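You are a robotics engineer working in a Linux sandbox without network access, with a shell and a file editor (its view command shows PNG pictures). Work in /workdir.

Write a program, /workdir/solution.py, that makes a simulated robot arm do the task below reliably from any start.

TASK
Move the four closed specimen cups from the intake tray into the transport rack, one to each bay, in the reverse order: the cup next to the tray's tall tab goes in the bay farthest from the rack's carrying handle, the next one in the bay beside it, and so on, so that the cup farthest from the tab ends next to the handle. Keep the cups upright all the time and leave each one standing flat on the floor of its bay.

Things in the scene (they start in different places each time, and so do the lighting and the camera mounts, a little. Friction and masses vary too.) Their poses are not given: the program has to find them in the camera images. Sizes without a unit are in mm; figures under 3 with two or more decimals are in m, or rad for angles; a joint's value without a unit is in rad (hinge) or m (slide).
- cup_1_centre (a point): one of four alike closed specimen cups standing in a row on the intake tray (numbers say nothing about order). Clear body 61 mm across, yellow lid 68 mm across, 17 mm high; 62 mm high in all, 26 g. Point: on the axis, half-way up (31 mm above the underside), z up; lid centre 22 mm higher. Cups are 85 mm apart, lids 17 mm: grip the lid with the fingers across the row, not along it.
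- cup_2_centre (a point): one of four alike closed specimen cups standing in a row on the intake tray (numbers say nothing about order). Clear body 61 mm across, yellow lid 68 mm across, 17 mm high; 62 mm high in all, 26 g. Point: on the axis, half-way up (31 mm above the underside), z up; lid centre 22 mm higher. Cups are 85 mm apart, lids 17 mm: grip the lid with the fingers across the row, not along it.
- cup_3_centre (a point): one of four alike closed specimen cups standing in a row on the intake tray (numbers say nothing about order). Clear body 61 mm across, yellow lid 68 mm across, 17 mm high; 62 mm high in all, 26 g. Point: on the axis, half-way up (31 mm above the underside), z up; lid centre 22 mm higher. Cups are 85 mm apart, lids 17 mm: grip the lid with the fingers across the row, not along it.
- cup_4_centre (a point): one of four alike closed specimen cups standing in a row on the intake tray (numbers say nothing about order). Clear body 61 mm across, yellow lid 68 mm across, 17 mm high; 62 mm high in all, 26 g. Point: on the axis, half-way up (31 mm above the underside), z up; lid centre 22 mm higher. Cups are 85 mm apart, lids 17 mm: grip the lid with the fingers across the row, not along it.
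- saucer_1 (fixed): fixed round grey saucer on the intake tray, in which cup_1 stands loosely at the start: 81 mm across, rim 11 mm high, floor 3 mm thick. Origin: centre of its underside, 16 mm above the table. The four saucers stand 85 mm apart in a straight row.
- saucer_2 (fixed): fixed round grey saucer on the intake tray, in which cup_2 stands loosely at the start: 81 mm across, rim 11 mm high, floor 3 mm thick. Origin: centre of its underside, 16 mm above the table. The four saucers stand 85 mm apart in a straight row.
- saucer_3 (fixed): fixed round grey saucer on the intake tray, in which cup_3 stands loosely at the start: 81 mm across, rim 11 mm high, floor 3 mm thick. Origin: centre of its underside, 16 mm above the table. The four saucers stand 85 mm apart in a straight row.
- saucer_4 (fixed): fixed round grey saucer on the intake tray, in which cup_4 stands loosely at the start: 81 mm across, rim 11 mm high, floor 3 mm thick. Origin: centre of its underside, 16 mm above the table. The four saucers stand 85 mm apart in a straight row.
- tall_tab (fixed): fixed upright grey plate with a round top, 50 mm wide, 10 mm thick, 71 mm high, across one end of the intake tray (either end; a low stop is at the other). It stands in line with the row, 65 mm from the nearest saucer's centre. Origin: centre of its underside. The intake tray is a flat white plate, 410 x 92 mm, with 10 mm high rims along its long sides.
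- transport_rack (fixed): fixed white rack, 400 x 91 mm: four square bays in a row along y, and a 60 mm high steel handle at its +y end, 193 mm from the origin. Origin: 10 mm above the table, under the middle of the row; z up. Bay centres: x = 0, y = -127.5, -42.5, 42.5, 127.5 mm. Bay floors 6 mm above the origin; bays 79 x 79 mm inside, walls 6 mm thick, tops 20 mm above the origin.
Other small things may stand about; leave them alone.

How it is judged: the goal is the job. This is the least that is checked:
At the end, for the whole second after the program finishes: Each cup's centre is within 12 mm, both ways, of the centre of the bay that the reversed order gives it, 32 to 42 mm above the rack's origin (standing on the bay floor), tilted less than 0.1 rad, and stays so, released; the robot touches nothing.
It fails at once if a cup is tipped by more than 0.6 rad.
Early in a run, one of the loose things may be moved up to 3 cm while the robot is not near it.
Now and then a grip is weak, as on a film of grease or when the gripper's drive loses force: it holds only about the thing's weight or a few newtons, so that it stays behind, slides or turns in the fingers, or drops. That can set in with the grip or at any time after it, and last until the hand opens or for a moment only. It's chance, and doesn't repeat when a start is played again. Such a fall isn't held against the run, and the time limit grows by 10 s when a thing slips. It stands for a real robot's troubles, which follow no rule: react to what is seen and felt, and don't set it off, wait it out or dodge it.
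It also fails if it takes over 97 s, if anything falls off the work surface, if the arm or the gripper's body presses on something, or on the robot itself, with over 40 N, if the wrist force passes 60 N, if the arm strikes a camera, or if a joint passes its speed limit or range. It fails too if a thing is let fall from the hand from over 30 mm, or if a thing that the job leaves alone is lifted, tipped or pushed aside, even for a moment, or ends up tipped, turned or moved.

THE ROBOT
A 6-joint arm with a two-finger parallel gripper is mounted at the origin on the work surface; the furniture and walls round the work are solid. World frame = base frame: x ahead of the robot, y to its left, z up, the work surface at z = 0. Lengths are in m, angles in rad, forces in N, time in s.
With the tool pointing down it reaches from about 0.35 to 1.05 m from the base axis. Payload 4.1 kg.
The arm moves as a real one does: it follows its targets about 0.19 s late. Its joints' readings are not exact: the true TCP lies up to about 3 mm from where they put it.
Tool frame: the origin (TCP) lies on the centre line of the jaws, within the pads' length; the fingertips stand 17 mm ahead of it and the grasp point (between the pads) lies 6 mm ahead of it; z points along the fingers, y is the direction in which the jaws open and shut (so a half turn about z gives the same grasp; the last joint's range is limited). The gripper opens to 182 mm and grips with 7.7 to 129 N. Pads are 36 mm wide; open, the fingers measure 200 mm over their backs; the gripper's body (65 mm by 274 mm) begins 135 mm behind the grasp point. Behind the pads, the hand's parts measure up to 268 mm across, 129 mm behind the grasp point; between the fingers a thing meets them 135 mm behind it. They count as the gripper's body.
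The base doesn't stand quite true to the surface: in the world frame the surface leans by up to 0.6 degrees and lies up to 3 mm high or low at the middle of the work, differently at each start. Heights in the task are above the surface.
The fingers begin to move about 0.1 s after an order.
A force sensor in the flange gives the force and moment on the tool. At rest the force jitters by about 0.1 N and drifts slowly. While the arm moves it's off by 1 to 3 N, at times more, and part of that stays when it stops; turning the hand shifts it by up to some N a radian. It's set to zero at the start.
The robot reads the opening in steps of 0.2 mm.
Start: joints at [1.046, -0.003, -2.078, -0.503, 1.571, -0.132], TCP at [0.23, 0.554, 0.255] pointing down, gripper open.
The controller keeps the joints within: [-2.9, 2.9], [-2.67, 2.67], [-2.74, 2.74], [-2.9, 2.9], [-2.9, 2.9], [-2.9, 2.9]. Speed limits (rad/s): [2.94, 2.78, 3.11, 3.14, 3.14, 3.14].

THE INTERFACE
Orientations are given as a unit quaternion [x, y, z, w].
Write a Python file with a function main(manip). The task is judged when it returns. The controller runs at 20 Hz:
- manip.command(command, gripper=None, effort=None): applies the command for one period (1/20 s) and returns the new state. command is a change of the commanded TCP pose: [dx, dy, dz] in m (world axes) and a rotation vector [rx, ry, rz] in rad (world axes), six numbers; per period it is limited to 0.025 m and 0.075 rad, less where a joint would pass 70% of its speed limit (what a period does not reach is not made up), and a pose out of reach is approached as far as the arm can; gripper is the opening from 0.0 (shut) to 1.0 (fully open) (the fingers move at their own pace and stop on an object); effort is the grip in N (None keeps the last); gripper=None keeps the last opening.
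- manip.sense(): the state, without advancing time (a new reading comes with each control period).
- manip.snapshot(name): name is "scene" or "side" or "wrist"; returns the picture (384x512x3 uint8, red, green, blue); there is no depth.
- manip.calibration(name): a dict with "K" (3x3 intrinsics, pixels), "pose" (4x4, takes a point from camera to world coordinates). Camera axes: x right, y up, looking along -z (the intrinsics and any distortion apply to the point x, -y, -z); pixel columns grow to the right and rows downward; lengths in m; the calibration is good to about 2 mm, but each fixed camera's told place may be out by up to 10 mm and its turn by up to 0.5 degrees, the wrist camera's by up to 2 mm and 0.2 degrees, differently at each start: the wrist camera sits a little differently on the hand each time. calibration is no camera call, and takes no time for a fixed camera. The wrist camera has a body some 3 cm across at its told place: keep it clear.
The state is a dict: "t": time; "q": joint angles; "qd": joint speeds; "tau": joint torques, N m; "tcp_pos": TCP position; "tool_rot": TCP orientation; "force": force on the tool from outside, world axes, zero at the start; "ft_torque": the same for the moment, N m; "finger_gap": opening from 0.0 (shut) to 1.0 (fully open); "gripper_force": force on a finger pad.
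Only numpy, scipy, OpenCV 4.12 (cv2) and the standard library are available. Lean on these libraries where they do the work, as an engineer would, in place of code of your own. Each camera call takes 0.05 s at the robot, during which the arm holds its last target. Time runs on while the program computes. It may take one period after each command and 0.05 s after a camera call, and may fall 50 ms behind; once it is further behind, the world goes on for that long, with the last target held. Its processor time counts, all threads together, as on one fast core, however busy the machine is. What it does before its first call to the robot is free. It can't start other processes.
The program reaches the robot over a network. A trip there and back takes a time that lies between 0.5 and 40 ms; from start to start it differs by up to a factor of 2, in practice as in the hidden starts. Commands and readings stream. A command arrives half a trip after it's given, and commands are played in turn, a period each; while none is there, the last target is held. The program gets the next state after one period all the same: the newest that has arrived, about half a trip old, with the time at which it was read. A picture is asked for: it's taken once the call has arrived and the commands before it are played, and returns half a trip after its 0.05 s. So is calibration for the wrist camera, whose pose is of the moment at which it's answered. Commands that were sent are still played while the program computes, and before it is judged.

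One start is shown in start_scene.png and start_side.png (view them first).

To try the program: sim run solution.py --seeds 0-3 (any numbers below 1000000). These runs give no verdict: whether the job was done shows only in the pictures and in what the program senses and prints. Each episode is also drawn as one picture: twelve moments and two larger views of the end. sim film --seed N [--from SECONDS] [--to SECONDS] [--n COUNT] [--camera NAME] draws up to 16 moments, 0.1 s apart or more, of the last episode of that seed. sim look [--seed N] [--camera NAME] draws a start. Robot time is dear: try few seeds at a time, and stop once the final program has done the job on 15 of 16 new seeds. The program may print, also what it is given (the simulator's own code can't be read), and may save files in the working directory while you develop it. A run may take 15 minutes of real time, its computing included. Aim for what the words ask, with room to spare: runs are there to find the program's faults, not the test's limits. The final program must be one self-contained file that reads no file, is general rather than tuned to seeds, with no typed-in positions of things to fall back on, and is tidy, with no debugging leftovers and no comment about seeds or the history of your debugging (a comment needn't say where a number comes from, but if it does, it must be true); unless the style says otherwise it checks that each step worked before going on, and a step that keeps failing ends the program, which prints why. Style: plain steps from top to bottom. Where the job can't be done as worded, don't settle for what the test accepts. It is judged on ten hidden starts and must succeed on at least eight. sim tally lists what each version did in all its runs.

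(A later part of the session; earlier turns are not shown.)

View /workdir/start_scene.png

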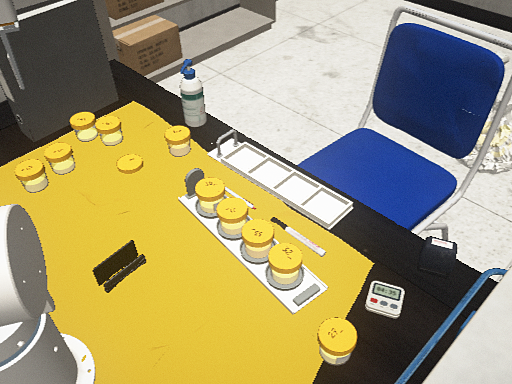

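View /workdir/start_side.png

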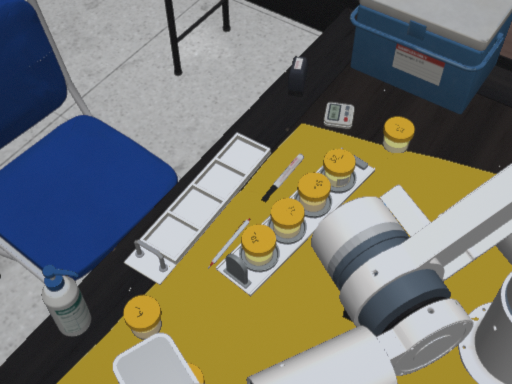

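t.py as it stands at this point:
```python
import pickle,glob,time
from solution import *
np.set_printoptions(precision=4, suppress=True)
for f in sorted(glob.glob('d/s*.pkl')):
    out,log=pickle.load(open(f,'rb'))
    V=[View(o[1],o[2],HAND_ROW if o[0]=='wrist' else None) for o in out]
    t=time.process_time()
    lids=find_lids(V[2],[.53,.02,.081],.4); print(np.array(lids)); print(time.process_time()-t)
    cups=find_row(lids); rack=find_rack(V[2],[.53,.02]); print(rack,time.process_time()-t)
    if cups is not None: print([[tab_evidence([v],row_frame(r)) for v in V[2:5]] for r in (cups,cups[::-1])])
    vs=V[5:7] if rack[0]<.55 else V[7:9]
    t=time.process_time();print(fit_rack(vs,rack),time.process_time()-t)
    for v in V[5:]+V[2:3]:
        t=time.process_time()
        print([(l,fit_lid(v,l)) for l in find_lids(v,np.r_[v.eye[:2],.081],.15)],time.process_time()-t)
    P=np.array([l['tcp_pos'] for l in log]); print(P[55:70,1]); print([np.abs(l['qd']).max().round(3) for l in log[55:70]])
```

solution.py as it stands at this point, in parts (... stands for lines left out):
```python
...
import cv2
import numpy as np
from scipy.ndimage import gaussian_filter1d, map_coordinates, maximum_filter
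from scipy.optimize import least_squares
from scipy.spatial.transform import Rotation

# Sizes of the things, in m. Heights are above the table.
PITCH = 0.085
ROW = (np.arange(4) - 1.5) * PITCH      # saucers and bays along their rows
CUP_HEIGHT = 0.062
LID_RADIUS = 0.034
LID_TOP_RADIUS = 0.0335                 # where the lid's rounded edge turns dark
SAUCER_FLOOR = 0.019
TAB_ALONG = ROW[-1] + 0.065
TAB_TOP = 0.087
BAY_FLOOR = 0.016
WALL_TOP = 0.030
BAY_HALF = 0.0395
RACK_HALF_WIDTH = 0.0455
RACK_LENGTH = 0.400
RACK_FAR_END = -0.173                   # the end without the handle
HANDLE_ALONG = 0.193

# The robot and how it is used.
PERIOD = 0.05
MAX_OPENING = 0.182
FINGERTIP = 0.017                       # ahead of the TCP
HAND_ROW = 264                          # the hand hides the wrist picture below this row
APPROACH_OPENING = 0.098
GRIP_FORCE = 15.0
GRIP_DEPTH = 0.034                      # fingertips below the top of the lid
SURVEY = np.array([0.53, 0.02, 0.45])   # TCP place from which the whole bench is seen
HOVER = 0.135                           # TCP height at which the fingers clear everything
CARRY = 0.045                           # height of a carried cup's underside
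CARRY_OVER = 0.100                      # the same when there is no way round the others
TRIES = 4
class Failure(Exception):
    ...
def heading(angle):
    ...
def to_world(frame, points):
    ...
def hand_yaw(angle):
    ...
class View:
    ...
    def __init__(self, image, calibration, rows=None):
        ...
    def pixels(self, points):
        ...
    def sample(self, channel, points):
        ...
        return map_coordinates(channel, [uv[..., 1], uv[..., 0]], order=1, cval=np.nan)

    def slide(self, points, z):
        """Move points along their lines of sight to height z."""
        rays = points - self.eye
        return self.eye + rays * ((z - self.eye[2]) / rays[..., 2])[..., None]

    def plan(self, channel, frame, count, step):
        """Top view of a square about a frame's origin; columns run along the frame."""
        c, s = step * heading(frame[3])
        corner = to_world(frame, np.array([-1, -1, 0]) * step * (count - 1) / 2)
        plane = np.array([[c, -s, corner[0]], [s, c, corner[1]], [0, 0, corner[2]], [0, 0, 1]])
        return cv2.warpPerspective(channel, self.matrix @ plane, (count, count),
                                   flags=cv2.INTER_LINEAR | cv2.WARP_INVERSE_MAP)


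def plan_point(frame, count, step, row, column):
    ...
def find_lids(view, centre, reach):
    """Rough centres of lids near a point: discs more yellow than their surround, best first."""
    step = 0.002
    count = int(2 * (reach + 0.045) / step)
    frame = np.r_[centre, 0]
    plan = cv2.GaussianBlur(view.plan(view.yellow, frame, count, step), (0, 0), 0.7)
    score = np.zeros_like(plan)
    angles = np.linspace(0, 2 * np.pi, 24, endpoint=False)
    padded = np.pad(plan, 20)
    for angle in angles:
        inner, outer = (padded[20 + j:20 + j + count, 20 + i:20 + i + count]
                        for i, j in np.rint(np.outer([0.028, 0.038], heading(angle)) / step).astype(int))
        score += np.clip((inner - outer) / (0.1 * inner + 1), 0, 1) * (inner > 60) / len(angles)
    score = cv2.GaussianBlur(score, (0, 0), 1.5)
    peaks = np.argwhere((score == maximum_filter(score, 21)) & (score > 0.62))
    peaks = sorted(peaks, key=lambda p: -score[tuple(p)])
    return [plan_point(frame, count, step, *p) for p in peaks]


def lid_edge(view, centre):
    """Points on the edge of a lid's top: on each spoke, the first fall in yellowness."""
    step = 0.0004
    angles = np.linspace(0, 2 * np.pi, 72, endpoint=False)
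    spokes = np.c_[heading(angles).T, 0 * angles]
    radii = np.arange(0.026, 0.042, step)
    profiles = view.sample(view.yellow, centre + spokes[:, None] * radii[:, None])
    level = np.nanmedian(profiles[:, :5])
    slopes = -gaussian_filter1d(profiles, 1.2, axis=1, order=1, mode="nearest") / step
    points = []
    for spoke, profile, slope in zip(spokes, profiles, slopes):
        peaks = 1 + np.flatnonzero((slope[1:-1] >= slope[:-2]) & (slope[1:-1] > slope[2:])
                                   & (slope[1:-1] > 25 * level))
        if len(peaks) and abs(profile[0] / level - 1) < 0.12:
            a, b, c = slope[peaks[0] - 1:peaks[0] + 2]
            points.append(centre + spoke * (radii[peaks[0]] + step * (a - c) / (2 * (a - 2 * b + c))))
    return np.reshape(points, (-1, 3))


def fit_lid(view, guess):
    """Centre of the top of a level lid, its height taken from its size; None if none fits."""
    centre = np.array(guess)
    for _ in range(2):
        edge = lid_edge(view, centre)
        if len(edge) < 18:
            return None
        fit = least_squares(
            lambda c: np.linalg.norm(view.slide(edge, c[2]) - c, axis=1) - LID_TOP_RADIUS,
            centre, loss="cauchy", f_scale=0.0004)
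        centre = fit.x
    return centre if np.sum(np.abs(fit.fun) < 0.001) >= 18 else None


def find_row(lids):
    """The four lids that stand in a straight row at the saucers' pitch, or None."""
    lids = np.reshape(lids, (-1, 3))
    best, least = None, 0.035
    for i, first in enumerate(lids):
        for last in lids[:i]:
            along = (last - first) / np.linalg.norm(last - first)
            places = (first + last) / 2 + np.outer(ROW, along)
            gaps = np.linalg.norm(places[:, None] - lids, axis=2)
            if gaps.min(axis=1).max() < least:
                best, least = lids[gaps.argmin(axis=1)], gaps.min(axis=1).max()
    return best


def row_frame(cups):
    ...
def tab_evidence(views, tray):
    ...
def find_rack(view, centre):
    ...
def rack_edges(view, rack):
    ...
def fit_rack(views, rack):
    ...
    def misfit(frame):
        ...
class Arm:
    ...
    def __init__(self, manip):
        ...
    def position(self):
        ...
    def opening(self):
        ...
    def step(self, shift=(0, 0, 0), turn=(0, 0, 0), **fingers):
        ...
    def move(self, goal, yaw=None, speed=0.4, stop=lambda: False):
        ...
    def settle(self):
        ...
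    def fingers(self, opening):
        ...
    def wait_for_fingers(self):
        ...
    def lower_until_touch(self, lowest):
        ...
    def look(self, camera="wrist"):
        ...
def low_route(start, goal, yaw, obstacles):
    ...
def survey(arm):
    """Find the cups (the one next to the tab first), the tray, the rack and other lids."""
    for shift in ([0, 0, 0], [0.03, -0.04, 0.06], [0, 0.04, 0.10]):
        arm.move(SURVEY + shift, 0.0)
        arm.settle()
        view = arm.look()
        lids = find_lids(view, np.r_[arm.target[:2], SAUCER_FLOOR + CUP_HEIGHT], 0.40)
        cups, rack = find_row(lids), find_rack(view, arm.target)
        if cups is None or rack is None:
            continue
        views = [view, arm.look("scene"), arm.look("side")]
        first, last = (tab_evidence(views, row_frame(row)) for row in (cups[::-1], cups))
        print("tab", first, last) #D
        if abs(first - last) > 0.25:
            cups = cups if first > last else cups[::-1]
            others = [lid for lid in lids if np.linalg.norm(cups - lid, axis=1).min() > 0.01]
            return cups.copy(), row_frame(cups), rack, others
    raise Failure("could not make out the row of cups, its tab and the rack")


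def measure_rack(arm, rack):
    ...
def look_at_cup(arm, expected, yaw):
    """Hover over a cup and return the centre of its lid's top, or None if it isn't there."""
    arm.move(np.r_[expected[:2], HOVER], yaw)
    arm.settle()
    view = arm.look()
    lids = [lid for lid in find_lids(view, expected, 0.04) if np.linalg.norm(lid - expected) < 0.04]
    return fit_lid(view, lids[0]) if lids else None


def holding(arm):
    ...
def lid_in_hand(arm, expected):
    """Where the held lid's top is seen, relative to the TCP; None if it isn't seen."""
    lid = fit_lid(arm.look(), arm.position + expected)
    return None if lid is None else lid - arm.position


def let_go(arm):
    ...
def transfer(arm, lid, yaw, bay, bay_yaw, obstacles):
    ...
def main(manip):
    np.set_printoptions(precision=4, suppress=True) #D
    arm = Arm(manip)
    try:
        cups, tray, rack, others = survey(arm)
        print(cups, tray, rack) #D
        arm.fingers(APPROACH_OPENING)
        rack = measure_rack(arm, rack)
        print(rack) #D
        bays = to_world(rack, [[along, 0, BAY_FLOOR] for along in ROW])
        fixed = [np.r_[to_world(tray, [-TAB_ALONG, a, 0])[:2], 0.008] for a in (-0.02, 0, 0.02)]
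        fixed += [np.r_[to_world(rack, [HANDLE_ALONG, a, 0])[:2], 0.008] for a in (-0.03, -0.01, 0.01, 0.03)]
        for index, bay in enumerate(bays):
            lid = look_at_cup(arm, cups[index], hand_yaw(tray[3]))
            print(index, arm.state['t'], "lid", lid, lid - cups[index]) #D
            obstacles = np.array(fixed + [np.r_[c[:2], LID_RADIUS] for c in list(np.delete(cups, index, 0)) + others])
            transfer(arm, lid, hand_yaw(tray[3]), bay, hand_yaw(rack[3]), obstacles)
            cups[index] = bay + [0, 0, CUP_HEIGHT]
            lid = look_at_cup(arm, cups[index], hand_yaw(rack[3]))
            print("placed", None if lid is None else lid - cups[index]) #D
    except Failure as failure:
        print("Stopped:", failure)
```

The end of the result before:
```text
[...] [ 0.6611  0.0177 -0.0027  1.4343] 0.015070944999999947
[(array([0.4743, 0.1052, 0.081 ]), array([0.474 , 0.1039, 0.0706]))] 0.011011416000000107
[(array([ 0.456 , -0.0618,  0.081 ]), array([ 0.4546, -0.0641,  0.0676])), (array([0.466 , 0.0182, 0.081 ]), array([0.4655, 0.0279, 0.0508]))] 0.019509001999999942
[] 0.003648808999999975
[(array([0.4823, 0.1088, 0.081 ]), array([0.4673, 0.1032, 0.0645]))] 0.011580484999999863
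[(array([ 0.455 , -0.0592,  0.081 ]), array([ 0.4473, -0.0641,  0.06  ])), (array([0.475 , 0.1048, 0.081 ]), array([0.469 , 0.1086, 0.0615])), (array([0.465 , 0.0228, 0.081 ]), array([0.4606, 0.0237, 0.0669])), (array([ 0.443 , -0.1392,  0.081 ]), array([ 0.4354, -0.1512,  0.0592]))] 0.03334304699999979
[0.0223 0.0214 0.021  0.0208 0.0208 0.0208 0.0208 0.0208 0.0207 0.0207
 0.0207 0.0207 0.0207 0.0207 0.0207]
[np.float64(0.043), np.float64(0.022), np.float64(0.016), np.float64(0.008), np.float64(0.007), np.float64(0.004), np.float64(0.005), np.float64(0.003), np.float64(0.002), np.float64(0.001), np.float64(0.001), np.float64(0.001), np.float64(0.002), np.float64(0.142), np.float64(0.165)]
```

```bash
cd /workdir; cat > t.py <<'E'
import pickle,glob,time
from solution import *
np.set_printoptions(precision=2, suppress=True,linewidth=200)
T=[]
for f in sorted(glob.glob('d/s*.pkl')):
    out,log=pickle.load(open(f,'rb'))
    V=[View(o[1],o[2],HAND_ROW if o[0]=='wrist' else None) for o in out]
    for v in V[5:]:
        for l in find_lids(v,np.r_[v.eye[:2],.081],.1):
            a=np.linspace(0,2*np.pi,200); r=np.arange(.022,.044,.0001)
            P=v.sample(v.yellow,l+np.c_[np.cos(a),np.sin(a),0*a][:,None]*r[:,None]); P/=np.nanmedian(P[:,:30])
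            P=np.nan_to_num(P); 
            T.append(np.vstack([np.clip(P*200,0,255),np.clip((P-.7)*600,0,255)])); T[-1][:,120]=255
            print(l,v.eye)
cv2.imwrite('m.png',np.hstack(T).astype(np.uint8))
E
python3 t.py
```

View /workdir/m.png

```text
[0.56 0.22 0.08] [0.47 0.17 0.37]
[0.54 0.01 0.08] [ 0.47 -0.03  0.37]
[ 0.66 -0.05  0.08] [ 0.65 -0.03  0.37]
[ 0.67 -0.13  0.08] [ 0.65 -0.03  0.37]
[0.65 0.03 0.08] [ 0.65 -0.03  0.37]
[0.64 0.12 0.08] [0.65 0.17 0.37]
[0.47 0.11 0.08] [0.47 0.17 0.37]
[ 0.46 -0.06  0.08] [ 0.47 -0.03  0.37]
[0.47 0.02 0.08] [ 0.47 -0.03  0.37]
```

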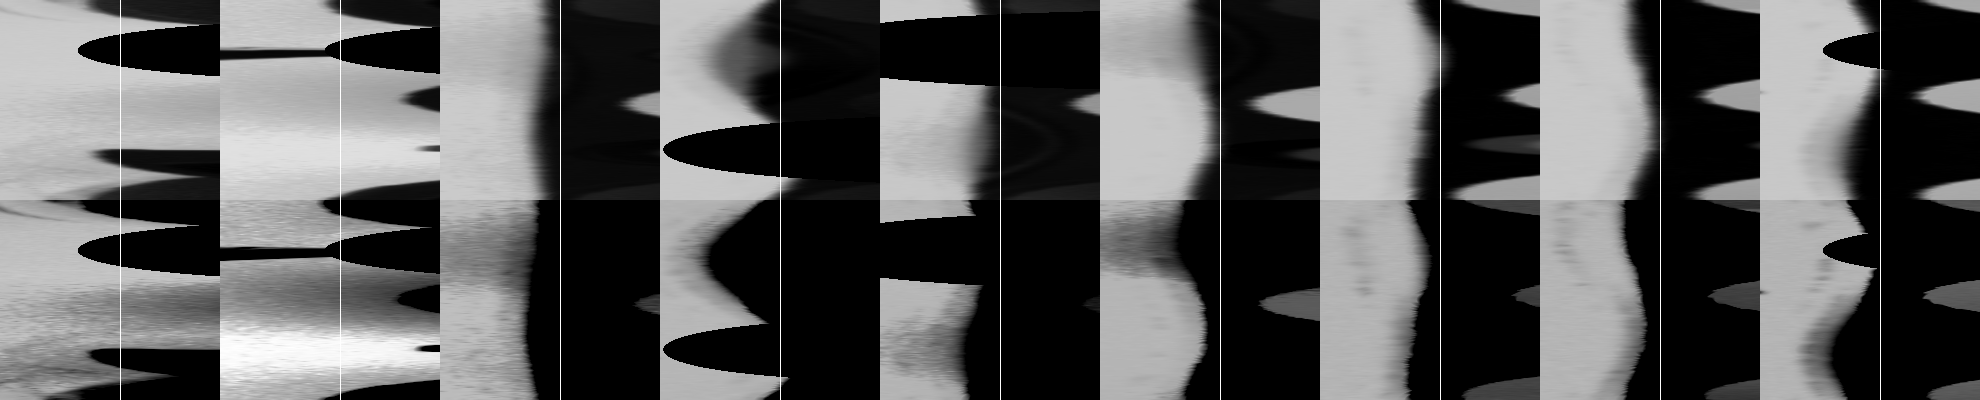

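```bash
cd /workdir; python3 - <<'E'
s=open('solution.py').read()
a=s.index('def lid_edge'); b=s.index('def find_row')
s=s[:a]+'''def lid_edge(view, centre):
    """Points on the edge of a lid: on each spoke, the steepest fall in yellowness."""
    step = 0.0002
    angles = np.linspace(0, 2 * np.pi, 72, endpoint=False)
    spokes = np.c_[heading(angles).T, 0 * angles]
    lines = centre + spokes[:, None] * np.arange(0.024, 0.040, step)[:, None]
    profiles = view.sample(view.yellow, lines)
    slopes = -gaussian_filter1d(profiles, 2.5, axis=1, order=1, mode="nearest") / step
    seen = (profiles[:, 0] > 60) & (slopes.max(axis=1) > 30 * profiles[:, 0])
    return lines[seen, slopes[seen].argmax(axis=1)]


def fit_lid(view, guess):
    """Centre and radius of a lid's outline, taken at the guess's height; None if none fits."""
    circle = np.r_[guess[:2], LID_RADIUS]
    for _ in range(2):
        edge = lid_edge(view, np.r_[circle[:2], guess[2]])[:, :2]
        if len(edge) < 20:
            return None
        fit = least_squares(lambda c: np.linalg.norm(edge - c[:2], axis=1) - c[2],
                            circle, loss="soft_l1", f_scale=0.0004)
        circle = fit.x
    if np.sum(np.abs(fit.fun) < 0.001) < max(20, 0.6 * len(edge)):
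        return None
    return np.r_[circle[:2], guess[2]], circle[2]


'''+s[b:]
s=s.replace("LID_TOP_RADIUS = 0.0335                 # where the lid's rounded edge turns dark\n","")
s=s.replace('''    plan = cv2.GaussianBlur(view.plan(view.yellow, frame, count, step), (0, 0), 0.7)
''','''    plan = cv2.GaussianBlur(view.plan(view.yellow, frame, count, step, np.nan), (0, 0), 0.7)
''').replace("padded = np.pad(plan, 20)","padded = np.pad(plan, 20, constant_values=np.nan)")
s=s.replace("score += np.clip((inner - outer) / (0.1 * inner + 1), 0, 1) * (inner > 60) / len(angles)","score += (inner > 60) * np.nan_to_num(np.clip((inner - outer) / (0.1 * np.abs(inner) + 1), 0, 1)) / len(angles)")
s=s.replace("def plan(self, channel, frame, count, step):","def plan(self, channel, frame, count, step, outside=0):").replace("cv2.WARP_INVERSE_MAP)","cv2.WARP_INVERSE_MAP, borderValue=outside)")
s=s.replace("    arm.move(np.r_[expected[:2], HOVER], yaw)","    arm.move(np.r_[expected[:2] - CAMERA_AHEAD * heading(yaw), HOVER], yaw)")
s=s.replace("APPROACH_OPENING =","CAMERA_AHEAD = 0.070                    # of the TCP, along the tool's x\nAPPROACH_OPENING =",1)
s=s.replace("    return fit_lid(view, lids[0]) if lids else None","    fit = fit_lid(view, lids[0]) if lids else None\n    print('look', fit) #D\n    return fit and fit[0]")
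s=s.replace("return None if lid is None else lid - arm.position","return None if lid is None else np.r_[(lid[0] - arm.position)[:2], lid[1]]")
s=s.replace("np.r_[arm.target[:2], SAUCER_FLOOR + CUP_HEIGHT], 0.40)","np.r_[arm.target[:2], SAUCER_FLOOR + CUP_HEIGHT - 0.008], 0.40)")
s=s.replace('''            lid = look_at_cup(arm, cups[index], hand_yaw(tray[3]))''','''            cups[index, 2] = SAUCER_FLOOR + CUP_HEIGHT + rack[2]
            lid = look_at_cup(arm, cups[index], hand_yaw(tray[3]))''')
open('solution.py','w').write(s)
E
cat solution.py rec.py > dev.py; sim run dev.py --seeds 0-2
```

```text
seed 0: ran (56.55 s, 0.14 s of it while the program computed)
  peaks (forces smoothed over 0.04 s; joint_speed as a share of its limit): {'wrist_N': 25.65, 'joint_speed': 0.38}
  printed:
    tag 9e0c6
    tab 0.8933333333333332 0.14666666666666667
    [[ 0.482  0.106  0.073]
     [ 0.472  0.022  0.073]
     [ 0.458 -0.064  0.073]
     [ 0.444 -0.148  0.073]] [ 0.464  -0.021   0.     -1.7206] [0.6637 0.0283 0.     1.6406]
    [0.6648 0.0341 0.0016 1.6369]
    look (array([0.4843, 0.1027, 0.0826]), np.float64(0.03223129265063389))
    0 9.2583 lid [0.4843 0.1027 0.0826] [ 0.0023 -0.0033  0.    ]
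    grip 0.06513473869126044 [0.0001 0.0028 0.0322]
    route [array([0.5638, 0.0798]), array([ 0.6732, -0.0931])]
    lifted 0.06513473869126044 [0.0004 0.0028 0.0322]
    over 0.06513473869126044 [-0.0003  0.0024  0.0323]
    touch True [ 0.001  -0.0003 -0.0008]
    look (array([ 0.6748, -0.0966,  0.0796]), np.float64(0.031826331430684786))
    placed [ 0.0016 -0.0035  0.    ]
    look (array([0.4734, 0.0192, 0.0826]), np.float64(0.03219851171652718))
    1 21.45 lid [0.4734 0.0192 0.0826] [ 0.0014 -0.0028  0.    ]
    grip 0.06513473869126044 [0.0001 0.0029 0.0322]
    route [array([ 0.6676, -0.0083])]
    lifted 0.06513473869126044 [0.0004 0.0028 0.0322]
    over 0.06513473869126044 [-0.0003  0.0026  0.0322]
    touch True [ 0.0011 -0.0001  0.    ]
    look (array([ 0.6693, -0.0117,  0.0796]), np.float64(0.03192463686114451))
    placed [ 0.0017 -0.0034  0.    ]
    look (array([ 0.4602, -0.0657,  0.0826]), np.float64(0.03218135498668747))
    2 32.2917 lid [ 0.4602 -0.0657  0.0826] [ 0.0022 -0.0017  0.    ]
    grip 0.06536653491436101 [-0.0001  0.0027  0.0322]
    route [array([0.6061, 0.0654]), array([0.662 , 0.0765])]
    lifted 0.06536653491436101 [0.0003 0.0024 0.0322]
    over 0.06536653491436101 [-0.0004  0.0023  0.0321]
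    touch True [0.0012 0.0005 0.0009]
    look (array([0.6637, 0.0736, 0.0796]), np.float64(0.031955235359805274))
    placed [ 0.0017 -0.0029  0.    ]
    look (array([ 0.4477, -0.1492,  0.0826]), np.float64(0.0320594666352863))
    3 44.0917 lid [ 0.4477 -0.1492  0.0826] [ 0.0037 -0.0012  0.    ]
    grip 0.06513473869126044 [-0.0001  0.0037  0.0321]
    route [array([0.597 , 0.1711]), array([0.6564, 0.1613])]
    lifted 0.06513473869126044 [0.0003 0.0034 0.0319]
    over 0.06513473869126044 [-0.0003  0.0028  0.0319]
    touch True [0.0012 0.0007 0.0034]
    look (array([0.6584, 0.1586, 0.0796]), np.float64(0.03200385487692767))
    placed [ 0.002  -0.0027  0.    ]
seed 1: ran (54.98 s, 0.13 s of it while the program computed)
  peaks (forces smoothed over 0.04 s; joint_speed as a share of its limit): {'wrist_N': 26.58, 'joint_speed': 0.37}
  printed:
    tag 76941
    tab 0.10666666666666667 0.8933333333333334
    [[ 0.67  -0.132  0.073]
     [ 0.66  -0.048  0.073]
     [ 0.648  0.036  0.073]
     [ 0.636  0.12   0.073]] [ 0.6535 -0.006   0.      1.7057] [0.4644 0.0333 0.     1.5359]
    [ 0.4622  0.0377 -0.0003  1.542 ]
    look (array([ 0.672 , -0.1359,  0.0807]), np.float64(0.03193222797854769))
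    0 9.125 lid [ 0.672  -0.1359  0.0807] [ 0.002  -0.0039  0.    ]
    grip 0.06536653491436101 [-0.0026  0.0032  0.0317]
    route [array([ 0.4585, -0.0897])]
    lifted 0.06536653491436101 [-0.0023  0.0034  0.0318]
    over 0.06536653491436101 [-0.0023  0.0021  0.0316]
    touch True [ 0.0012 -0.0003  0.0034]
    look (array([ 0.4607, -0.0926,  0.0777]), np.float64(0.031999513735782886))
    placed [ 0.0021 -0.0028  0.    ]
    look (array([ 0.6606, -0.0515,  0.0807]), np.float64(0.03190804412164798))
    1 20.0667 lid [ 0.6606 -0.0515  0.0807] [ 0.0006 -0.0035  0.    ]
    grip 0.06583012736056215 [-0.0025  0.0031  0.0318]
    route None
    lifted 0.06583012736056215 [-0.0022  0.0029  0.0319]
    over 0.06583012736056215 [-0.0025  0.0018  0.0317]
    touch True [0.001  0.0003 0.0032]
    look (array([ 0.463 , -0.0072,  0.0777]), np.float64(0.03204707052879462))
    placed [ 0.002  -0.0024  0.    ]
    look (array([0.6492, 0.0329, 0.0807]), np.float64(0.0319219066636237))
    2 32.0167 lid [0.6492 0.0329 0.0807] [ 0.0012 -0.0031  0.    ]
    grip 0.06536653491436101 [-0.0026  0.0028  0.0318]
    route None
    lifted 0.06536653491436101 [-0.0023  0.0028  0.0319]
    over 0.06536653491436101 [-0.0025  0.0015  0.0318]
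    touch True [0.0008 0.0003 0.003 ]
    look (array([0.4652, 0.0782, 0.0777]), np.float64(0.03202750266814182))
    placed [ 0.0018 -0.002   0.    ]
    look (array([0.6374, 0.1168, 0.0807]), np.float64(0.03190749203318743))
    3 43.8333 lid [0.6374 0.1168 0.0807] [ 0.0014 -0.0032  0.    ]
    grip 0.06536653491436101 [-0.0028  0.0037  0.0317]
    route [array([0.5216, 0.1559]), array([0.4659, 0.1651])]
    lifted 0.06490294246815986 [-0.0025  0.0051  0.0315]
    over 0.06490294246815986 [-0.0021  0.0041  0.0313]
    touch True [0.002  0.0006 0.0049]
    look (array([0.4683, 0.1625, 0.0777]), np.float64(0.03199059128482434))
    placed [ 0.0024 -0.0027  0.    ]
seed 2: ran (54.74 s, 0.13 s of it while the program computed)
  peaks (forces smoothed over 0.04 s; joint_speed as a share of its limit): {'wrist_N': 26.25, 'joint_speed': 0.38}
  printed:
    tag fb276
    tab 0.37333333333333335 0.68
    [[ 0.44  -0.146  0.073]
     [ 0.452 -0.062  0.073]
     [ 0.462  0.024  0.073]
     [ 0.472  0.106  0.073]] [ 0.4565 -0.0195  0.      1.4456] [0.6557 0.0094 0.     1.4312]
    [ 0.6607  0.0175 -0.0023  1.4331]
    look (array([ 0.4431, -0.1471,  0.0787]), np.float64(0.03196962863111924))
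    0 8.7 lid [ 0.4431 -0.1471  0.0787] [ 0.0031 -0.0011  0.    ]
    grip 0.06559833113746158 [0.0001 0.0037 0.0321]
    route [array([ 0.4682, -0.143 ]), array([ 0.6432, -0.1088])]
    lifted 0.06559833113746158 [0.0003 0.003  0.0322]
    over 0.06559833113746158 [0.0003 0.0029 0.0321]
    touch True [ 0.001  -0.0002  0.0008]
    look (array([ 0.6445, -0.1125,  0.0757]), np.float64(0.03178886164994545))
    placed [ 0.0013 -0.0036  0.    ]
    look (array([ 0.4546, -0.0635,  0.0787]), np.float64(0.03208744283584215))
    1 20.3417 lid [ 0.4546 -0.0635  0.0787] [ 0.0026 -0.0015  0.    ]
    grip 0.06559833113746158 [-0.0001  0.0027  0.0322]
    route [array([ 0.6148, -0.0291]), array([ 0.6549, -0.0246])]
    lifted 0.06559833113746158 [0.0004 0.0023 0.0323]
    over 0.06559833113746158 [0.0001 0.0024 0.0321]
    touch True [0.0011 0.0004 0.0008]
    look (array([ 0.6562, -0.0277,  0.0757]), np.float64(0.03185655726202685))
    placed [ 0.0013 -0.0031  0.    ]
    look (array([0.4639, 0.0214, 0.0787]), np.float64(0.03208741452192023))
    2 31.6917 lid [0.4639 0.0214 0.0787] [ 0.0019 -0.0026  0.    ]
    grip 0.06559833113746158 [-0.0002  0.0025  0.0323]
    route None
    lifted 0.06559833113746158 [0.0001 0.0024 0.0324]
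    over 0.06559833113746158 [0.     0.0022 0.0323]
    touch True [0.0011 0.0005 0.0008]
    look (array([0.6678, 0.0567, 0.0757]), np.float64(0.03190822377314573))
    placed [ 0.0013 -0.0028  0.    ]
    look (array([0.4739, 0.1045, 0.0787]), np.float64(0.03219975787204598))
    3 43.8833 lid [0.4739 0.1045 0.0787] [ 0.0019 -0.0015  0.    ]
    grip 0.06559833113746158 [0.0001 0.0028 0.0324]
    route [array([0.6361, 0.1391]), array([0.6782, 0.1437])]
    lifted 0.06513473869126044 [0.0003 0.0021 0.0318]
    over 0.06513473869126044 [0.0001 0.0021 0.0318]
    touch True [0.0012 0.0007 0.0042]
    look (array([0.6775, 0.1407, 0.0757]), np.float64(0.03195087685793327))
    placed [-0.0007 -0.003   0.    ]
seed 0 drawn, picture: /workdir/pics/film_7_0.png
seed 1 drawn, picture: /workdir/pics/film_7_1.png
seed 2 drawn, picture: /workdir/pics/film_7_2.png
3 run
```

View /workdir/pics/film_7_1.png

```bash
cd /workdir; cat > t.py <<'E'
import pickle,sys,numpy as np,cv2
np.set_printoptions(precision=4, suppress=True,linewidth=200)
pics,log=pickle.load(open('d/r_76941.pkl','rb'))
I=[p[1][:280,:,::-1] for p in pics if p[0]=='wrist']
I=I[:8]+I[-4:]
cv2.imwrite('m.png',np.vstack([np.hstack(I[i:i+3]) for i in range(0,12,3)]))
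for a,k,s in log:
    if 45<s['t']<54.5: print(round(s['t'],2),s['tcp_pos'],s['force'].round(1),round(s['finger_gap']*182,1),round(s['gripper_force'],1),k)
E
python3 t.py
```

View /workdir/m.png

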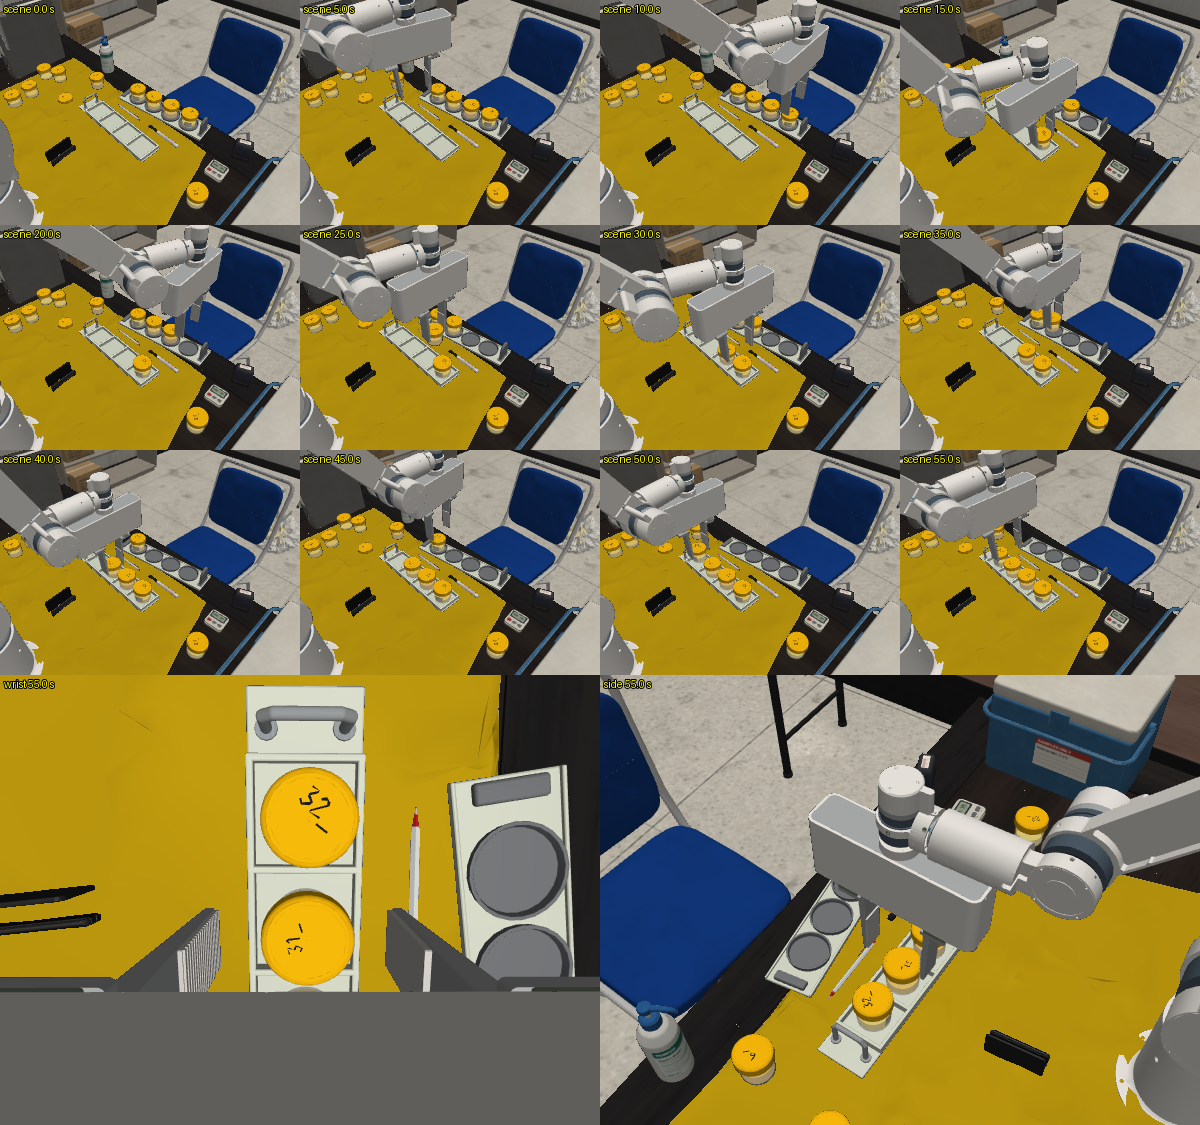

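```text
45.02 [0.6438 0.1175 0.1176] [2.3 1.6 1.6] 98.0 0.0 {}
45.07 [0.6437 0.1175 0.109 ] [1.1 2.  1.1] 98.0 0.0 {}
45.12 [0.6431 0.1175 0.0997] [1.1 2.6 0.3] 98.0 0.0 {}
45.17 [0.6424 0.1174 0.0907] [1.6 2.8 0. ] 98.0 0.0 {}
45.22 [0.6418 0.1174 0.0825] [ 0.8  1.5 -0.3] 98.0 0.0 {}
45.27 [0.6412 0.1173 0.0758] [ 1.6  2.4 -0.6] 98.0 0.0 {}
45.32 [0.6405 0.1173 0.0708] [ 2.6  2.  -1.7] 98.0 0.0 {}
45.37 [0.6397 0.1172 0.0676] [ 2.2  2.3 -0.4] 98.0 0.0 {}
45.42 [0.6392 0.1172 0.0661] [ 2.   1.6 -0. ] 98.0 0.0 {}
45.47 [0.639  0.1172 0.0657] [1.9 2.1 0.2] 98.0 0.0 {}
45.52 [0.639  0.1172 0.0657] [ 1.7  1.8 -0.2] 98.0 0.0 {}
45.57 [0.6389 0.1172 0.0657] [2.  1.6 0.1] 98.0 0.0 {}
45.62 [0.6387 0.1172 0.0656] [1.6 1.8 0.2] 98.0 0.0 {}
45.67 [0.6386 0.1172 0.0655] [1.5 1.6 0.1] 98.0 0.0 {}
45.72 [0.6384 0.1172 0.0654] [1.8 1.2 0.3] 98.0 0.0 {}
45.77 [0.6383 0.1172 0.0653] [1.5 1.3 0.2] 98.0 0.0 {'gripper': 0.0, 'effort': 15.0}
45.82 [0.6382 0.1172 0.0652] [1.9 1.1 0.5] 98.0 0.0 {}
45.87 [0.6381 0.1171 0.0651] [1.7 1.3 0.4] 97.6 0.0 {}
45.92 [0.638  0.1171 0.0651] [1.5 1.8 0.7] 91.1 0.0 {}
45.97 [0.638  0.1171 0.0651] [1.8 1.8 0.6] 80.7 0.0 {}
46.02 [0.6379 0.1171 0.0651] [ 2.   1.5 -0.3] 68.8 0.5 {}
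46.07 [0.6379 0.1171 0.065 ] [0.8 1.4 0.9] 65.4 15.0 {}
46.12 [0.6379 0.1171 0.065 ] [1.4 1.3 0.7] 65.4 15.0 {}
46.17 [0.6379 0.1171 0.0651] [0.8 1.5 1. ] 65.4 15.0 {}
46.35 [0.6377 0.1171 0.0644] [1.7 1.5 0.9] 65.6 2.6 {}
46.4 [0.6376 0.1171 0.0643] [1.7 1.9 0.9] 65.6 2.6 {}
46.45 [0.6376 0.1171 0.0642] [1.1 1.4 1. ] 65.6 2.6 {}
46.5 [0.6376 0.1171 0.0642] [1.2 1.5 0.7] 65.6 2.6 {}
46.55 [0.6376 0.1171 0.0643] [ 1.3  1.3 -0.2] 65.6 2.6 {}
46.6 [0.6371 0.1171 0.065 ] [ 1.4  1.1 -0.4] 65.6 2.6 {}
46.65 [0.6356 0.1174 0.0667] [ 1.8  1.7 -1.8] 65.6 2.6 {}
46.7 [0.6344 0.1174 0.0701] [ 1.7  1.5 -1.6] 64.9 15.0 {}
46.75 [0.6337 0.1173 0.0746] [ 1.7  1.  -0.2] 64.9 15.0 {}
46.8 [0.6333 0.1173 0.0791] [1.6 1.2 0.1] 64.9 15.0 {}
46.85 [0.6336 0.1173 0.0832] [ 1.   2.1 -0.1] 64.9 15.0 {}
46.9 [0.6346 0.1174 0.0864] [ 1.5  2.2 -0.3] 64.9 15.0 {}
46.95 [0.6357 0.1174 0.0885] [ 0.9  2.4 -0.2] 64.9 15.0 {}
47.0 [0.6363 0.1175 0.0894] [1.3 1.9 0.6] 64.9 15.0 {}
47.05 [0.6366 0.1175 0.0896] [ 1.2  1.5 -0.5] 64.9 15.0 {}
47.1 [0.6367 0.1175 0.0897] [ 1.2  1.9 -0.5] 64.9 15.0 {}
47.15 [0.6368 0.1175 0.0898] [ 1.1  1.6 -0.6] 64.9 15.0 {}
47.2 [0.6369 0.1175 0.0899] [ 0.9  1.5 -0.4] 64.9 15.0 {}
47.38 [0.6373 0.1175 0.0902] [ 0.8  1.5 -0.7] 64.9 15.0 {}
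47.43 [0.6374 0.1175 0.0902] [ 0.9  1.4 -0.5] 64.9 15.0 {}
47.48 [0.6374 0.1175 0.0902] [ 0.5  1.5 -1. ] 64.9 15.0 {}
47.53 [0.6374 0.1175 0.0903] [ 0.6  1.6 -1. ] 64.9 15.0 {}
47.58 [0.6377 0.1176 0.0912] [ 1.5  0.  -1.9] 64.9 15.0 {}
47.63 [0.6368 0.1183 0.0925] [3.6 0.6 0.1] 64.9 15.0 {}
47.68 [0.6326 0.1197 0.0926] [3.6 1.  0. ] 64.9 15.0 {}
47.73 [0.6261 0.122  0.0925] [2.6 2.6 0.6] 64.9 15.0 {}
47.78 [0.6173 0.1247 0.0919] [1.6 2.1 0.3] 64.9 15.0 {}
47.83 [0.6076 0.1278 0.0915] [1.8 1.7 0.5] 64.9 15.0 {}
47.88 [0.5975 0.1312 0.0914] [ 1.9  1.4 -0.4] 64.9 15.0 {}
47.93 [0.5871 0.1349 0.0915] [ 2.3  1.  -0.2] 64.9 15.0 {}
47.98 [0.5764 0.1386 0.0916] [2.  1.7 0.4] 64.9 15.0 {}
48.03 [0.5659 0.1422 0.0917] [1.4 1.1 1. ] 64.9 15.0 {}
48.08 [0.5559 0.1456 0.0918] [ 1.8  0.3 -0. ] 64.9 15.0 {}
48.13 [0.5468 0.1487 0.0918] [ 0.9  0.6 -0.5] 64.9 15.0 {}
48.18 [0.539  0.1513 0.0918] [ 1.6  1.7 -0.8] 64.9 15.0 {}
48.23 [0.533  0.1534 0.0919] [0.4 1.7 0.2] 64.9 15.0 {}
48.28 [0.5287 0.1549 0.0919] [ 0.8  1.5 -0.3] 64.9 15.0 {}
48.33 [0.526  0.1558 0.0917] [0.5 1.4 0.3] 64.9 15.0 {}
48.38 [0.5244 0.1563 0.0914] [ 1.   1.6 -0. ] 64.9 15.0 {}
48.43 [0.5236 0.1565 0.0911] [ 1.3  1.4 -0.3] 64.9 15.0 {}
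48.48 [0.5232 0.1565 0.0909] [ 1.5  1.2 -0.1] 64.9 15.0 {}
48.53 [0.5229 0.1565 0.0907] [1.9 1.1 0.1] 64.9 15.0 {}
48.58 [0.5227 0.1565 0.0905] [ 1.7  1.1 -0. ] 64.9 15.0 {}
48.63 [0.5225 0.1565 0.0904] [ 0.8  1.2 -0.2] 64.9 15.0 {}
48.68 [0.5223 0.1565 0.0903] [ 1.3  1.2 -0.4] 64.9 15.0 {}
48.73 [0.5221 0.1565 0.0902] [ 1.2  1.2 -0. ] 64.9 15.0 {}
48.78 [0.5219 0.1565 0.0901] [ 1.8  1.4 -0.5] 64.9 15.0 {}
48.83 [0.5215 0.1566 0.0901] [ 2.1  1.1 -0.1] 64.9 15.0 {}
48.88 [0.5202 0.1569 0.0902] [2.6 1.2 0.3] 64.9 15.0 {}
48.93 [0.5175 0.1573 0.0902] [ 2.8  1.  -0. ] 64.9 15.0 {}
48.98 [0.5132 0.158  0.0902] [ 2.8  1.1 -0.5] 64.9 15.0 {}
49.03 [0.5074 0.159  0.0902] [2.2 0.9 0.4] 64.9 15.0 {}
49.08 [0.5005 0.1601 0.0902] [1.8 0.4 0.3] 64.9 15.0 {}
49.13 [0.4931 0.1613 0.0902] [1.6 0.  0.3] 64.9 15.0 {}
49.18 [0.4858 0.1625 0.0904] [ 0.9  0.8 -0.7] 64.9 15.0 {}
49.23 [0.4793 0.1636 0.0905] [ 1.4  1.6 -0.3] 64.9 15.0 {}
49.28 [0.4739 0.1646 0.0907] [ 0.4  1.4 -0.6] 64.9 15.0 {}
49.33 [0.4702 0.1653 0.0908] [ 0.7  0.8 -0.4] 64.9 15.0 {}
49.38 [0.4681 0.1657 0.0909] [ 0.9  1.2 -0.6] 64.9 15.0 {}
49.43 [0.4672 0.166  0.0909] [ 1.3  0.4 -0.5] 64.9 15.0 {}
49.48 [0.4668 0.166  0.0909] [ 1.5  0.6 -0.8] 64.9 15.0 {}
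49.53 [0.4667 0.166  0.0908] [ 2.1  0.9 -0.4] 64.9 15.0 {}
49.72 [0.4664 0.166  0.0906] [1.6 0.5 0.2] 64.9 15.0 {}
49.77 [0.4664 0.1656 0.0905] [1.4 0.4 0.1] 64.9 15.0 {}
49.82 [0.4664 0.1655 0.0905] [1.1 0.9 0.2] 64.9 15.0 {}
49.87 [0.4667 0.1655 0.0908] [1.4 0.7 0.2] 64.9 15.0 {}
49.92 [0.4676 0.1657 0.0912] [0.9 1.1 1.3] 64.9 15.0 {}
49.97 [0.4684 0.1659 0.0905] [0.6 1.6 1.6] 64.9 15.0 {}
50.02 [0.4688 0.1659 0.0881] [1.3 1.4 1.5] 64.9 15.0 {}
50.07 [0.4685 0.1659 0.0841] [1.1 1.5 1.1] 64.9 15.0 {}
50.12 [0.4677 0.1657 0.0793] [ 1.   1.2 -0.1] 64.9 15.0 {}
50.17 [0.4668 0.1655 0.0746] [ 1.4  1.4 -0.4] 64.9 15.0 {}
50.22 [0.4659 0.1654 0.0709] [ 1.5  0.7 -1.2] 64.9 15.0 {}
50.27 [0.4654 0.1651 0.0686] [ 1.2  1.6 -1.1] 64.9 15.0 {}
50.32 [0.4657 0.1645 0.0677] [ 0.6  1.9 -0.5] 64.9 15.0 {}
50.37 [0.4664 0.1639 0.0677] [1.1 1.6 0.7] 64.9 15.0 {}
50.42 [0.467  0.1633 0.068 ] [1.4 1.  0.7] 64.9 15.0 {}
50.47 [0.4674 0.1628 0.0682] [1.  1.3 0.6] 64.9 15.0 {}
50.52 [0.4677 0.1624 0.0683] [0.9 1.  0.9] 64.9 15.0 {}
50.57 [0.4679 0.162  0.0683] [1.  1.  1.2] 64.9 15.0 {}
50.62 [0.468  0.1618 0.0683] [1.2 0.6 0.7] 64.9 15.0 {}
50.67 [0.4681 0.1616 0.0683] [1.  0.8 0.7] 64.9 15.0 {}
50.72 [0.4681 0.1615 0.0683] [0.9 1.3 0.7] 64.9 15.0 {}
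50.77 [0.4681 0.1614 0.0683] [1.  0.9 0.7] 64.9 15.0 {}
50.82 [0.4682 0.1614 0.0683] [1.4 0.8 0.6] 64.9 15.0 {}
50.87 [0.4682 0.1613 0.0683] [1.5 1.1 0.8] 64.9 15.0 {}
50.92 [0.4682 0.1613 0.0683] [1.4 0.9 0.7] 64.9 15.0 {}
50.97 [0.4682 0.1613 0.0683] [1.3 1.  0.8] 64.9 15.0 {}
51.02 [0.4685 0.1614 0.0686] [1.7 1.2 1.4] 64.9 15.0 {}
51.07 [0.469  0.1615 0.0687] [1.5 1.7 0.9] 64.9 15.0 {}
51.12 [0.4693 0.1615 0.0683] [ 1.1  1.6 -0.2] 64.9 15.0 {}
51.17 [0.4694 0.1615 0.0676] [0.8 1.5 0.1] 64.9 15.0 {}
51.22 [0.4693 0.1615 0.0666] [ 1.5  1.5 -0.2] 64.9 15.0 {}
51.27 [0.4695 0.1615 0.0659] [-0.6 -0.3 14. ] 64.9 15.0 {}
51.32 [0.47   0.1616 0.0655] [-6.  -0.5 27.3] 64.9 15.0 {}
51.37 [0.4706 0.1618 0.0653] [-6.2  0.1 27.8] 64.9 15.0 {'gripper': 0.5384615384615385, 'effort': 15.0}
51.42 [0.4707 0.1618 0.0649] [-2.8  1.5 27.7] 64.9 15.0 {}
51.47 [0.4706 0.1617 0.0648] [3.3 2.4 6.3] 65.4 1.9 {}
51.52 [0.4701 0.1617 0.0645] [0.6 0.9 1. ] 71.9 0.0 {}
51.57 [0.4694 0.1615 0.064 ] [ 0.8  1.  -0.1] 82.3 0.0 {}
51.62 [0.4687 0.1614 0.0637] [0.8 1.6 0.2] 92.0 0.0 {}
51.67 [0.4683 0.1613 0.0639] [0.6 1.6 0.2] 96.0 0.0 {}
51.72 [0.4682 0.1613 0.0643] [1.5 1.6 0.1] 97.4 0.0 {}
51.77 [0.4682 0.1613 0.0647] [1.3 1.6 0.2] 97.8 0.0 {}
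51.82 [0.4682 0.1613 0.0651] [1.5 1.3 0.2] 97.8 0.0 {}
51.87 [0.4682 0.1613 0.0654] [1.7 1.1 0.5] 98.0 0.0 {}
51.92 [0.4682 0.1613 0.0655] [1.5 1.6 0.7] 98.0 0.0 {}
51.97 [0.468  0.1613 0.0656] [1.2 1.6 0.5] 98.0 0.0 {}
52.02 [0.4675 0.1612 0.0657] [ 1.2  1.1 -0.2] 98.0 0.0 {}
52.07 [0.4665 0.161  0.0664] [ 1.2  0.4 -0.9] 98.0 0.0 {}
52.12 [0.4649 0.1608 0.0681] [ 1.7  0.9 -1.2] 98.0 0.0 {}
52.17 [0.463  0.1604 0.0713] [ 1.3  1.2 -1.5] 98.0 0.0 {}
52.22 [0.461  0.1601 0.0759] [ 0.6  1.1 -1.8] 98.0 0.0 {}
52.27 [0.4601 0.1599 0.0824] [ 0.2  1.1 -1.7] 98.0 0.0 {}
52.32 [0.4604 0.16   0.0906] [ 1.1  1.3 -1.1] 98.0 0.0 {}
52.37 [0.4612 0.1601 0.0994] [2.  2.1 0.6] 98.0 0.0 {}
52.42 [0.4621 0.1603 0.1082] [1.2 1.7 0.5] 98.0 0.0 {}
52.47 [0.463  0.1604 0.1162] [0.7 1.6 0.9] 98.0 0.0 {}
52.52 [0.4637 0.1605 0.1228] [1.4 1.1 1.7] 98.0 0.0 {}
52.57 [0.4641 0.1606 0.1276] [1.2 0.7 1.8] 98.0 0.0 {}
52.62 [0.4645 0.1604 0.1307] [1.1 1.7 0.9] 98.0 0.0 {}
52.67 [0.4648 0.1591 0.1322] [1.4 1.9 0.7] 98.0 0.0 {}
52.72 [0.4651 0.1564 0.1329] [-0.3  3.3 -0.2] 98.0 0.0 {}
52.77 [0.4663 0.1524 0.1339] [ 1.   2.6 -0.9] 98.0 0.0 {}
52.82 [0.4683 0.1469 0.1357] [ 0.8  2.4 -0.8] 98.0 0.0 {}
52.87 [0.4704 0.1402 0.1377] [2.1 3.4 1.3] 98.0 0.0 {}
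52.92 [0.4707 0.1324 0.1384] [1.5 2.5 0.4] 98.0 0.0 {}
52.97 [0.47   0.1244 0.1384] [1.8 1.7 1.1] 98.0 0.0 {}
53.02 [0.4692 0.1166 0.1382] [1.2 1.6 0.5] 98.0 0.0 {}
53.07 [0.4683 0.1096 0.1379] [ 0.6  0.8 -0.5] 98.0 0.0 {}
53.12 [0.4674 0.1039 0.1376] [ 1.2  0.8 -0.2] 98.0 0.0 {}
53.17 [0.4665 0.0999 0.1372] [1.3 0.7 0.2] 98.0 0.0 {}
53.22 [0.4659 0.0974 0.1368] [ 1.2  1.  -0.1] 98.0 0.0 {}
53.27 [0.4654 0.0961 0.1366] [1.2 0.9 0.4] 98.0 0.0 {}
53.32 [0.4651 0.0956 0.1363] [0.9 1.  0.9] 98.0 0.0 {}
53.37 [0.4649 0.0955 0.1361] [0.7 1.6 0.5] 98.0 0.0 {}
53.42 [0.4647 0.0955 0.136 ] [0.5 1.6 0.6] 98.0 0.0 {}
53.47 [0.4645 0.0955 0.1358] [0.9 1.6 0.5] 98.0 0.0 {}
```

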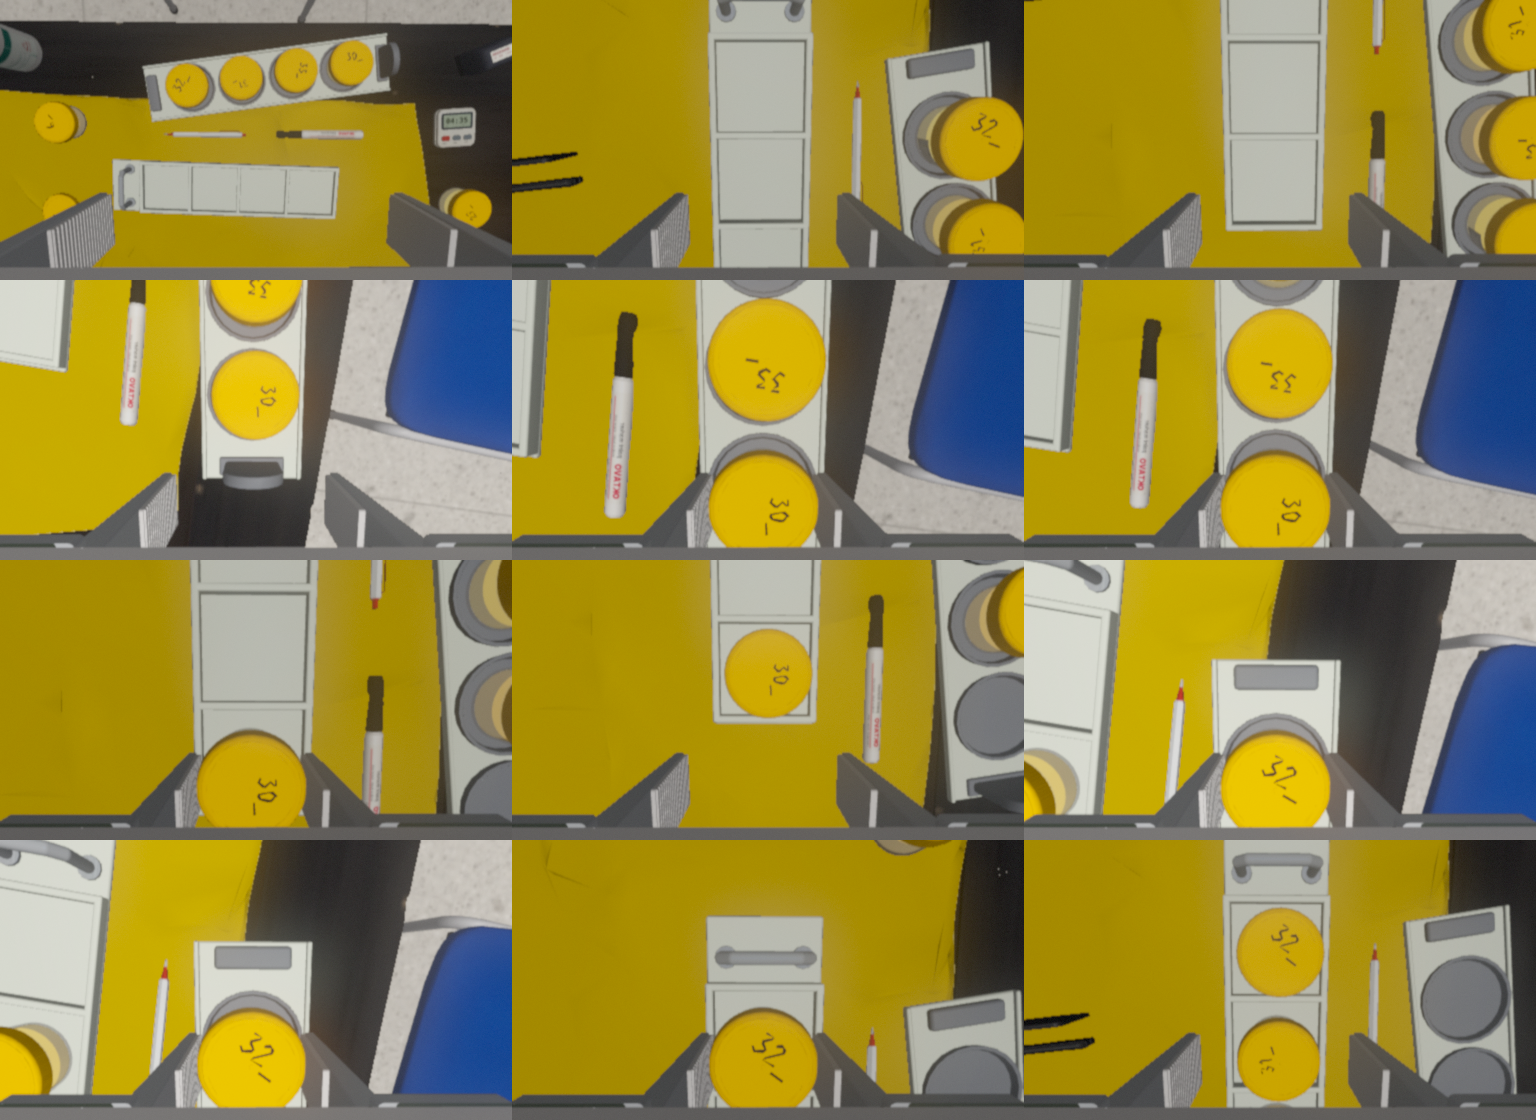

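```bash
cd /workdir; cat > ev.py <<'E'
import pickle,sys,glob,numpy as np,os
np.set_printoptions(precision=3, suppress=True,linewidth=200)
for f in (['d/r_%s.pkl'%t for t in sys.argv[1:]] or glob.glob('d/r_*.pkl')):
    pics,log=pickle.load(open(f,'rb')); print(f)
    closed=False;last=None
    for a,k,s in log:
        if 'gripper' in k: closed=k['gripper']==0; t0=s['t']; last=None
        if closed and s['t']>t0+.35:
            c=(round(s['gripper_force'],1),round(s['finger_gap']*182))
            if c!=last: print('  %.2f +%.2f'%(s['t'],s['t']-t0),c,s['tcp_pos'],s['force'].round(1))
            last=c
E
python3 ev.py
```

```text
d/r_76941.pkl
  11.36 +0.40 (15.0, 65) [ 0.673 -0.135  0.065] [2.  1.9 3.7]
  22.29 +0.40 (15.0, 66) [ 0.661 -0.051  0.065] [0.7 1.9 3.4]
  34.30 +0.40 (15.0, 65) [0.65  0.034 0.065] [0.8 1.6 2.3]
  39.95 +6.05 (15.0, 66) [0.467 0.079 0.064] [-4.   0.9 20.2]
  46.17 +0.40 (15.0, 65) [0.638 0.117 0.065] [0.8 1.5 1. ]
  46.35 +0.58 (2.6, 66) [0.638 0.117 0.064] [1.7 1.5 0.9]
  46.70 +0.93 (15.0, 65) [0.634 0.117 0.07 ] [ 1.7  1.5 -1.6]
d/r_fb276.pkl
  11.16 +0.35 (15.0, 66) [ 0.444 -0.147  0.063] [ 0.6 -0.3  0.8]
  22.97 +0.52 (15.0, 66) [ 0.455 -0.063  0.063] [ 0.4 -1.   1.1]
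  34.11 +0.51 (15.0, 66) [0.464 0.022 0.063] [-0.9 -0.5  4.1]
  46.35 +0.51 (15.0, 66) [0.474 0.105 0.063] [ 0.9 -0.3  2.4]
  47.05 +1.21 (3.4, 66) [0.473 0.105 0.087] [ 0.3 -0.6 -0.2]
  47.10 +1.26 (15.0, 65) [0.473 0.105 0.087] [-0.2 -0.2 -1.1]
d/r_9e0c6.pkl
  11.68 +0.51 (15.0, 65) [0.485 0.103 0.067] [-1.4 -0.3  3.9]
  23.92 +0.51 (15.0, 65) [0.474 0.02  0.066] [-1.  -0.4  2.3]
  28.28 +4.88 (14.9, 65) [ 0.668 -0.011  0.063] [-6.9 -0.3 11.7]
  34.92 +0.52 (15.0, 65) [ 0.461 -0.065  0.067] [-1.5  0.1  1.8]
  46.71 +0.51 (2.9, 66) [ 0.448 -0.148  0.066] [-1.8  0.3  0.5]
  46.76 +0.56 (2.8, 66) [ 0.447 -0.148  0.066] [-1.8  0.1  0.1]
  47.01 +0.81 (15.0, 65) [ 0.444 -0.146  0.07 ] [-2.2  0.5 -2.3]
```

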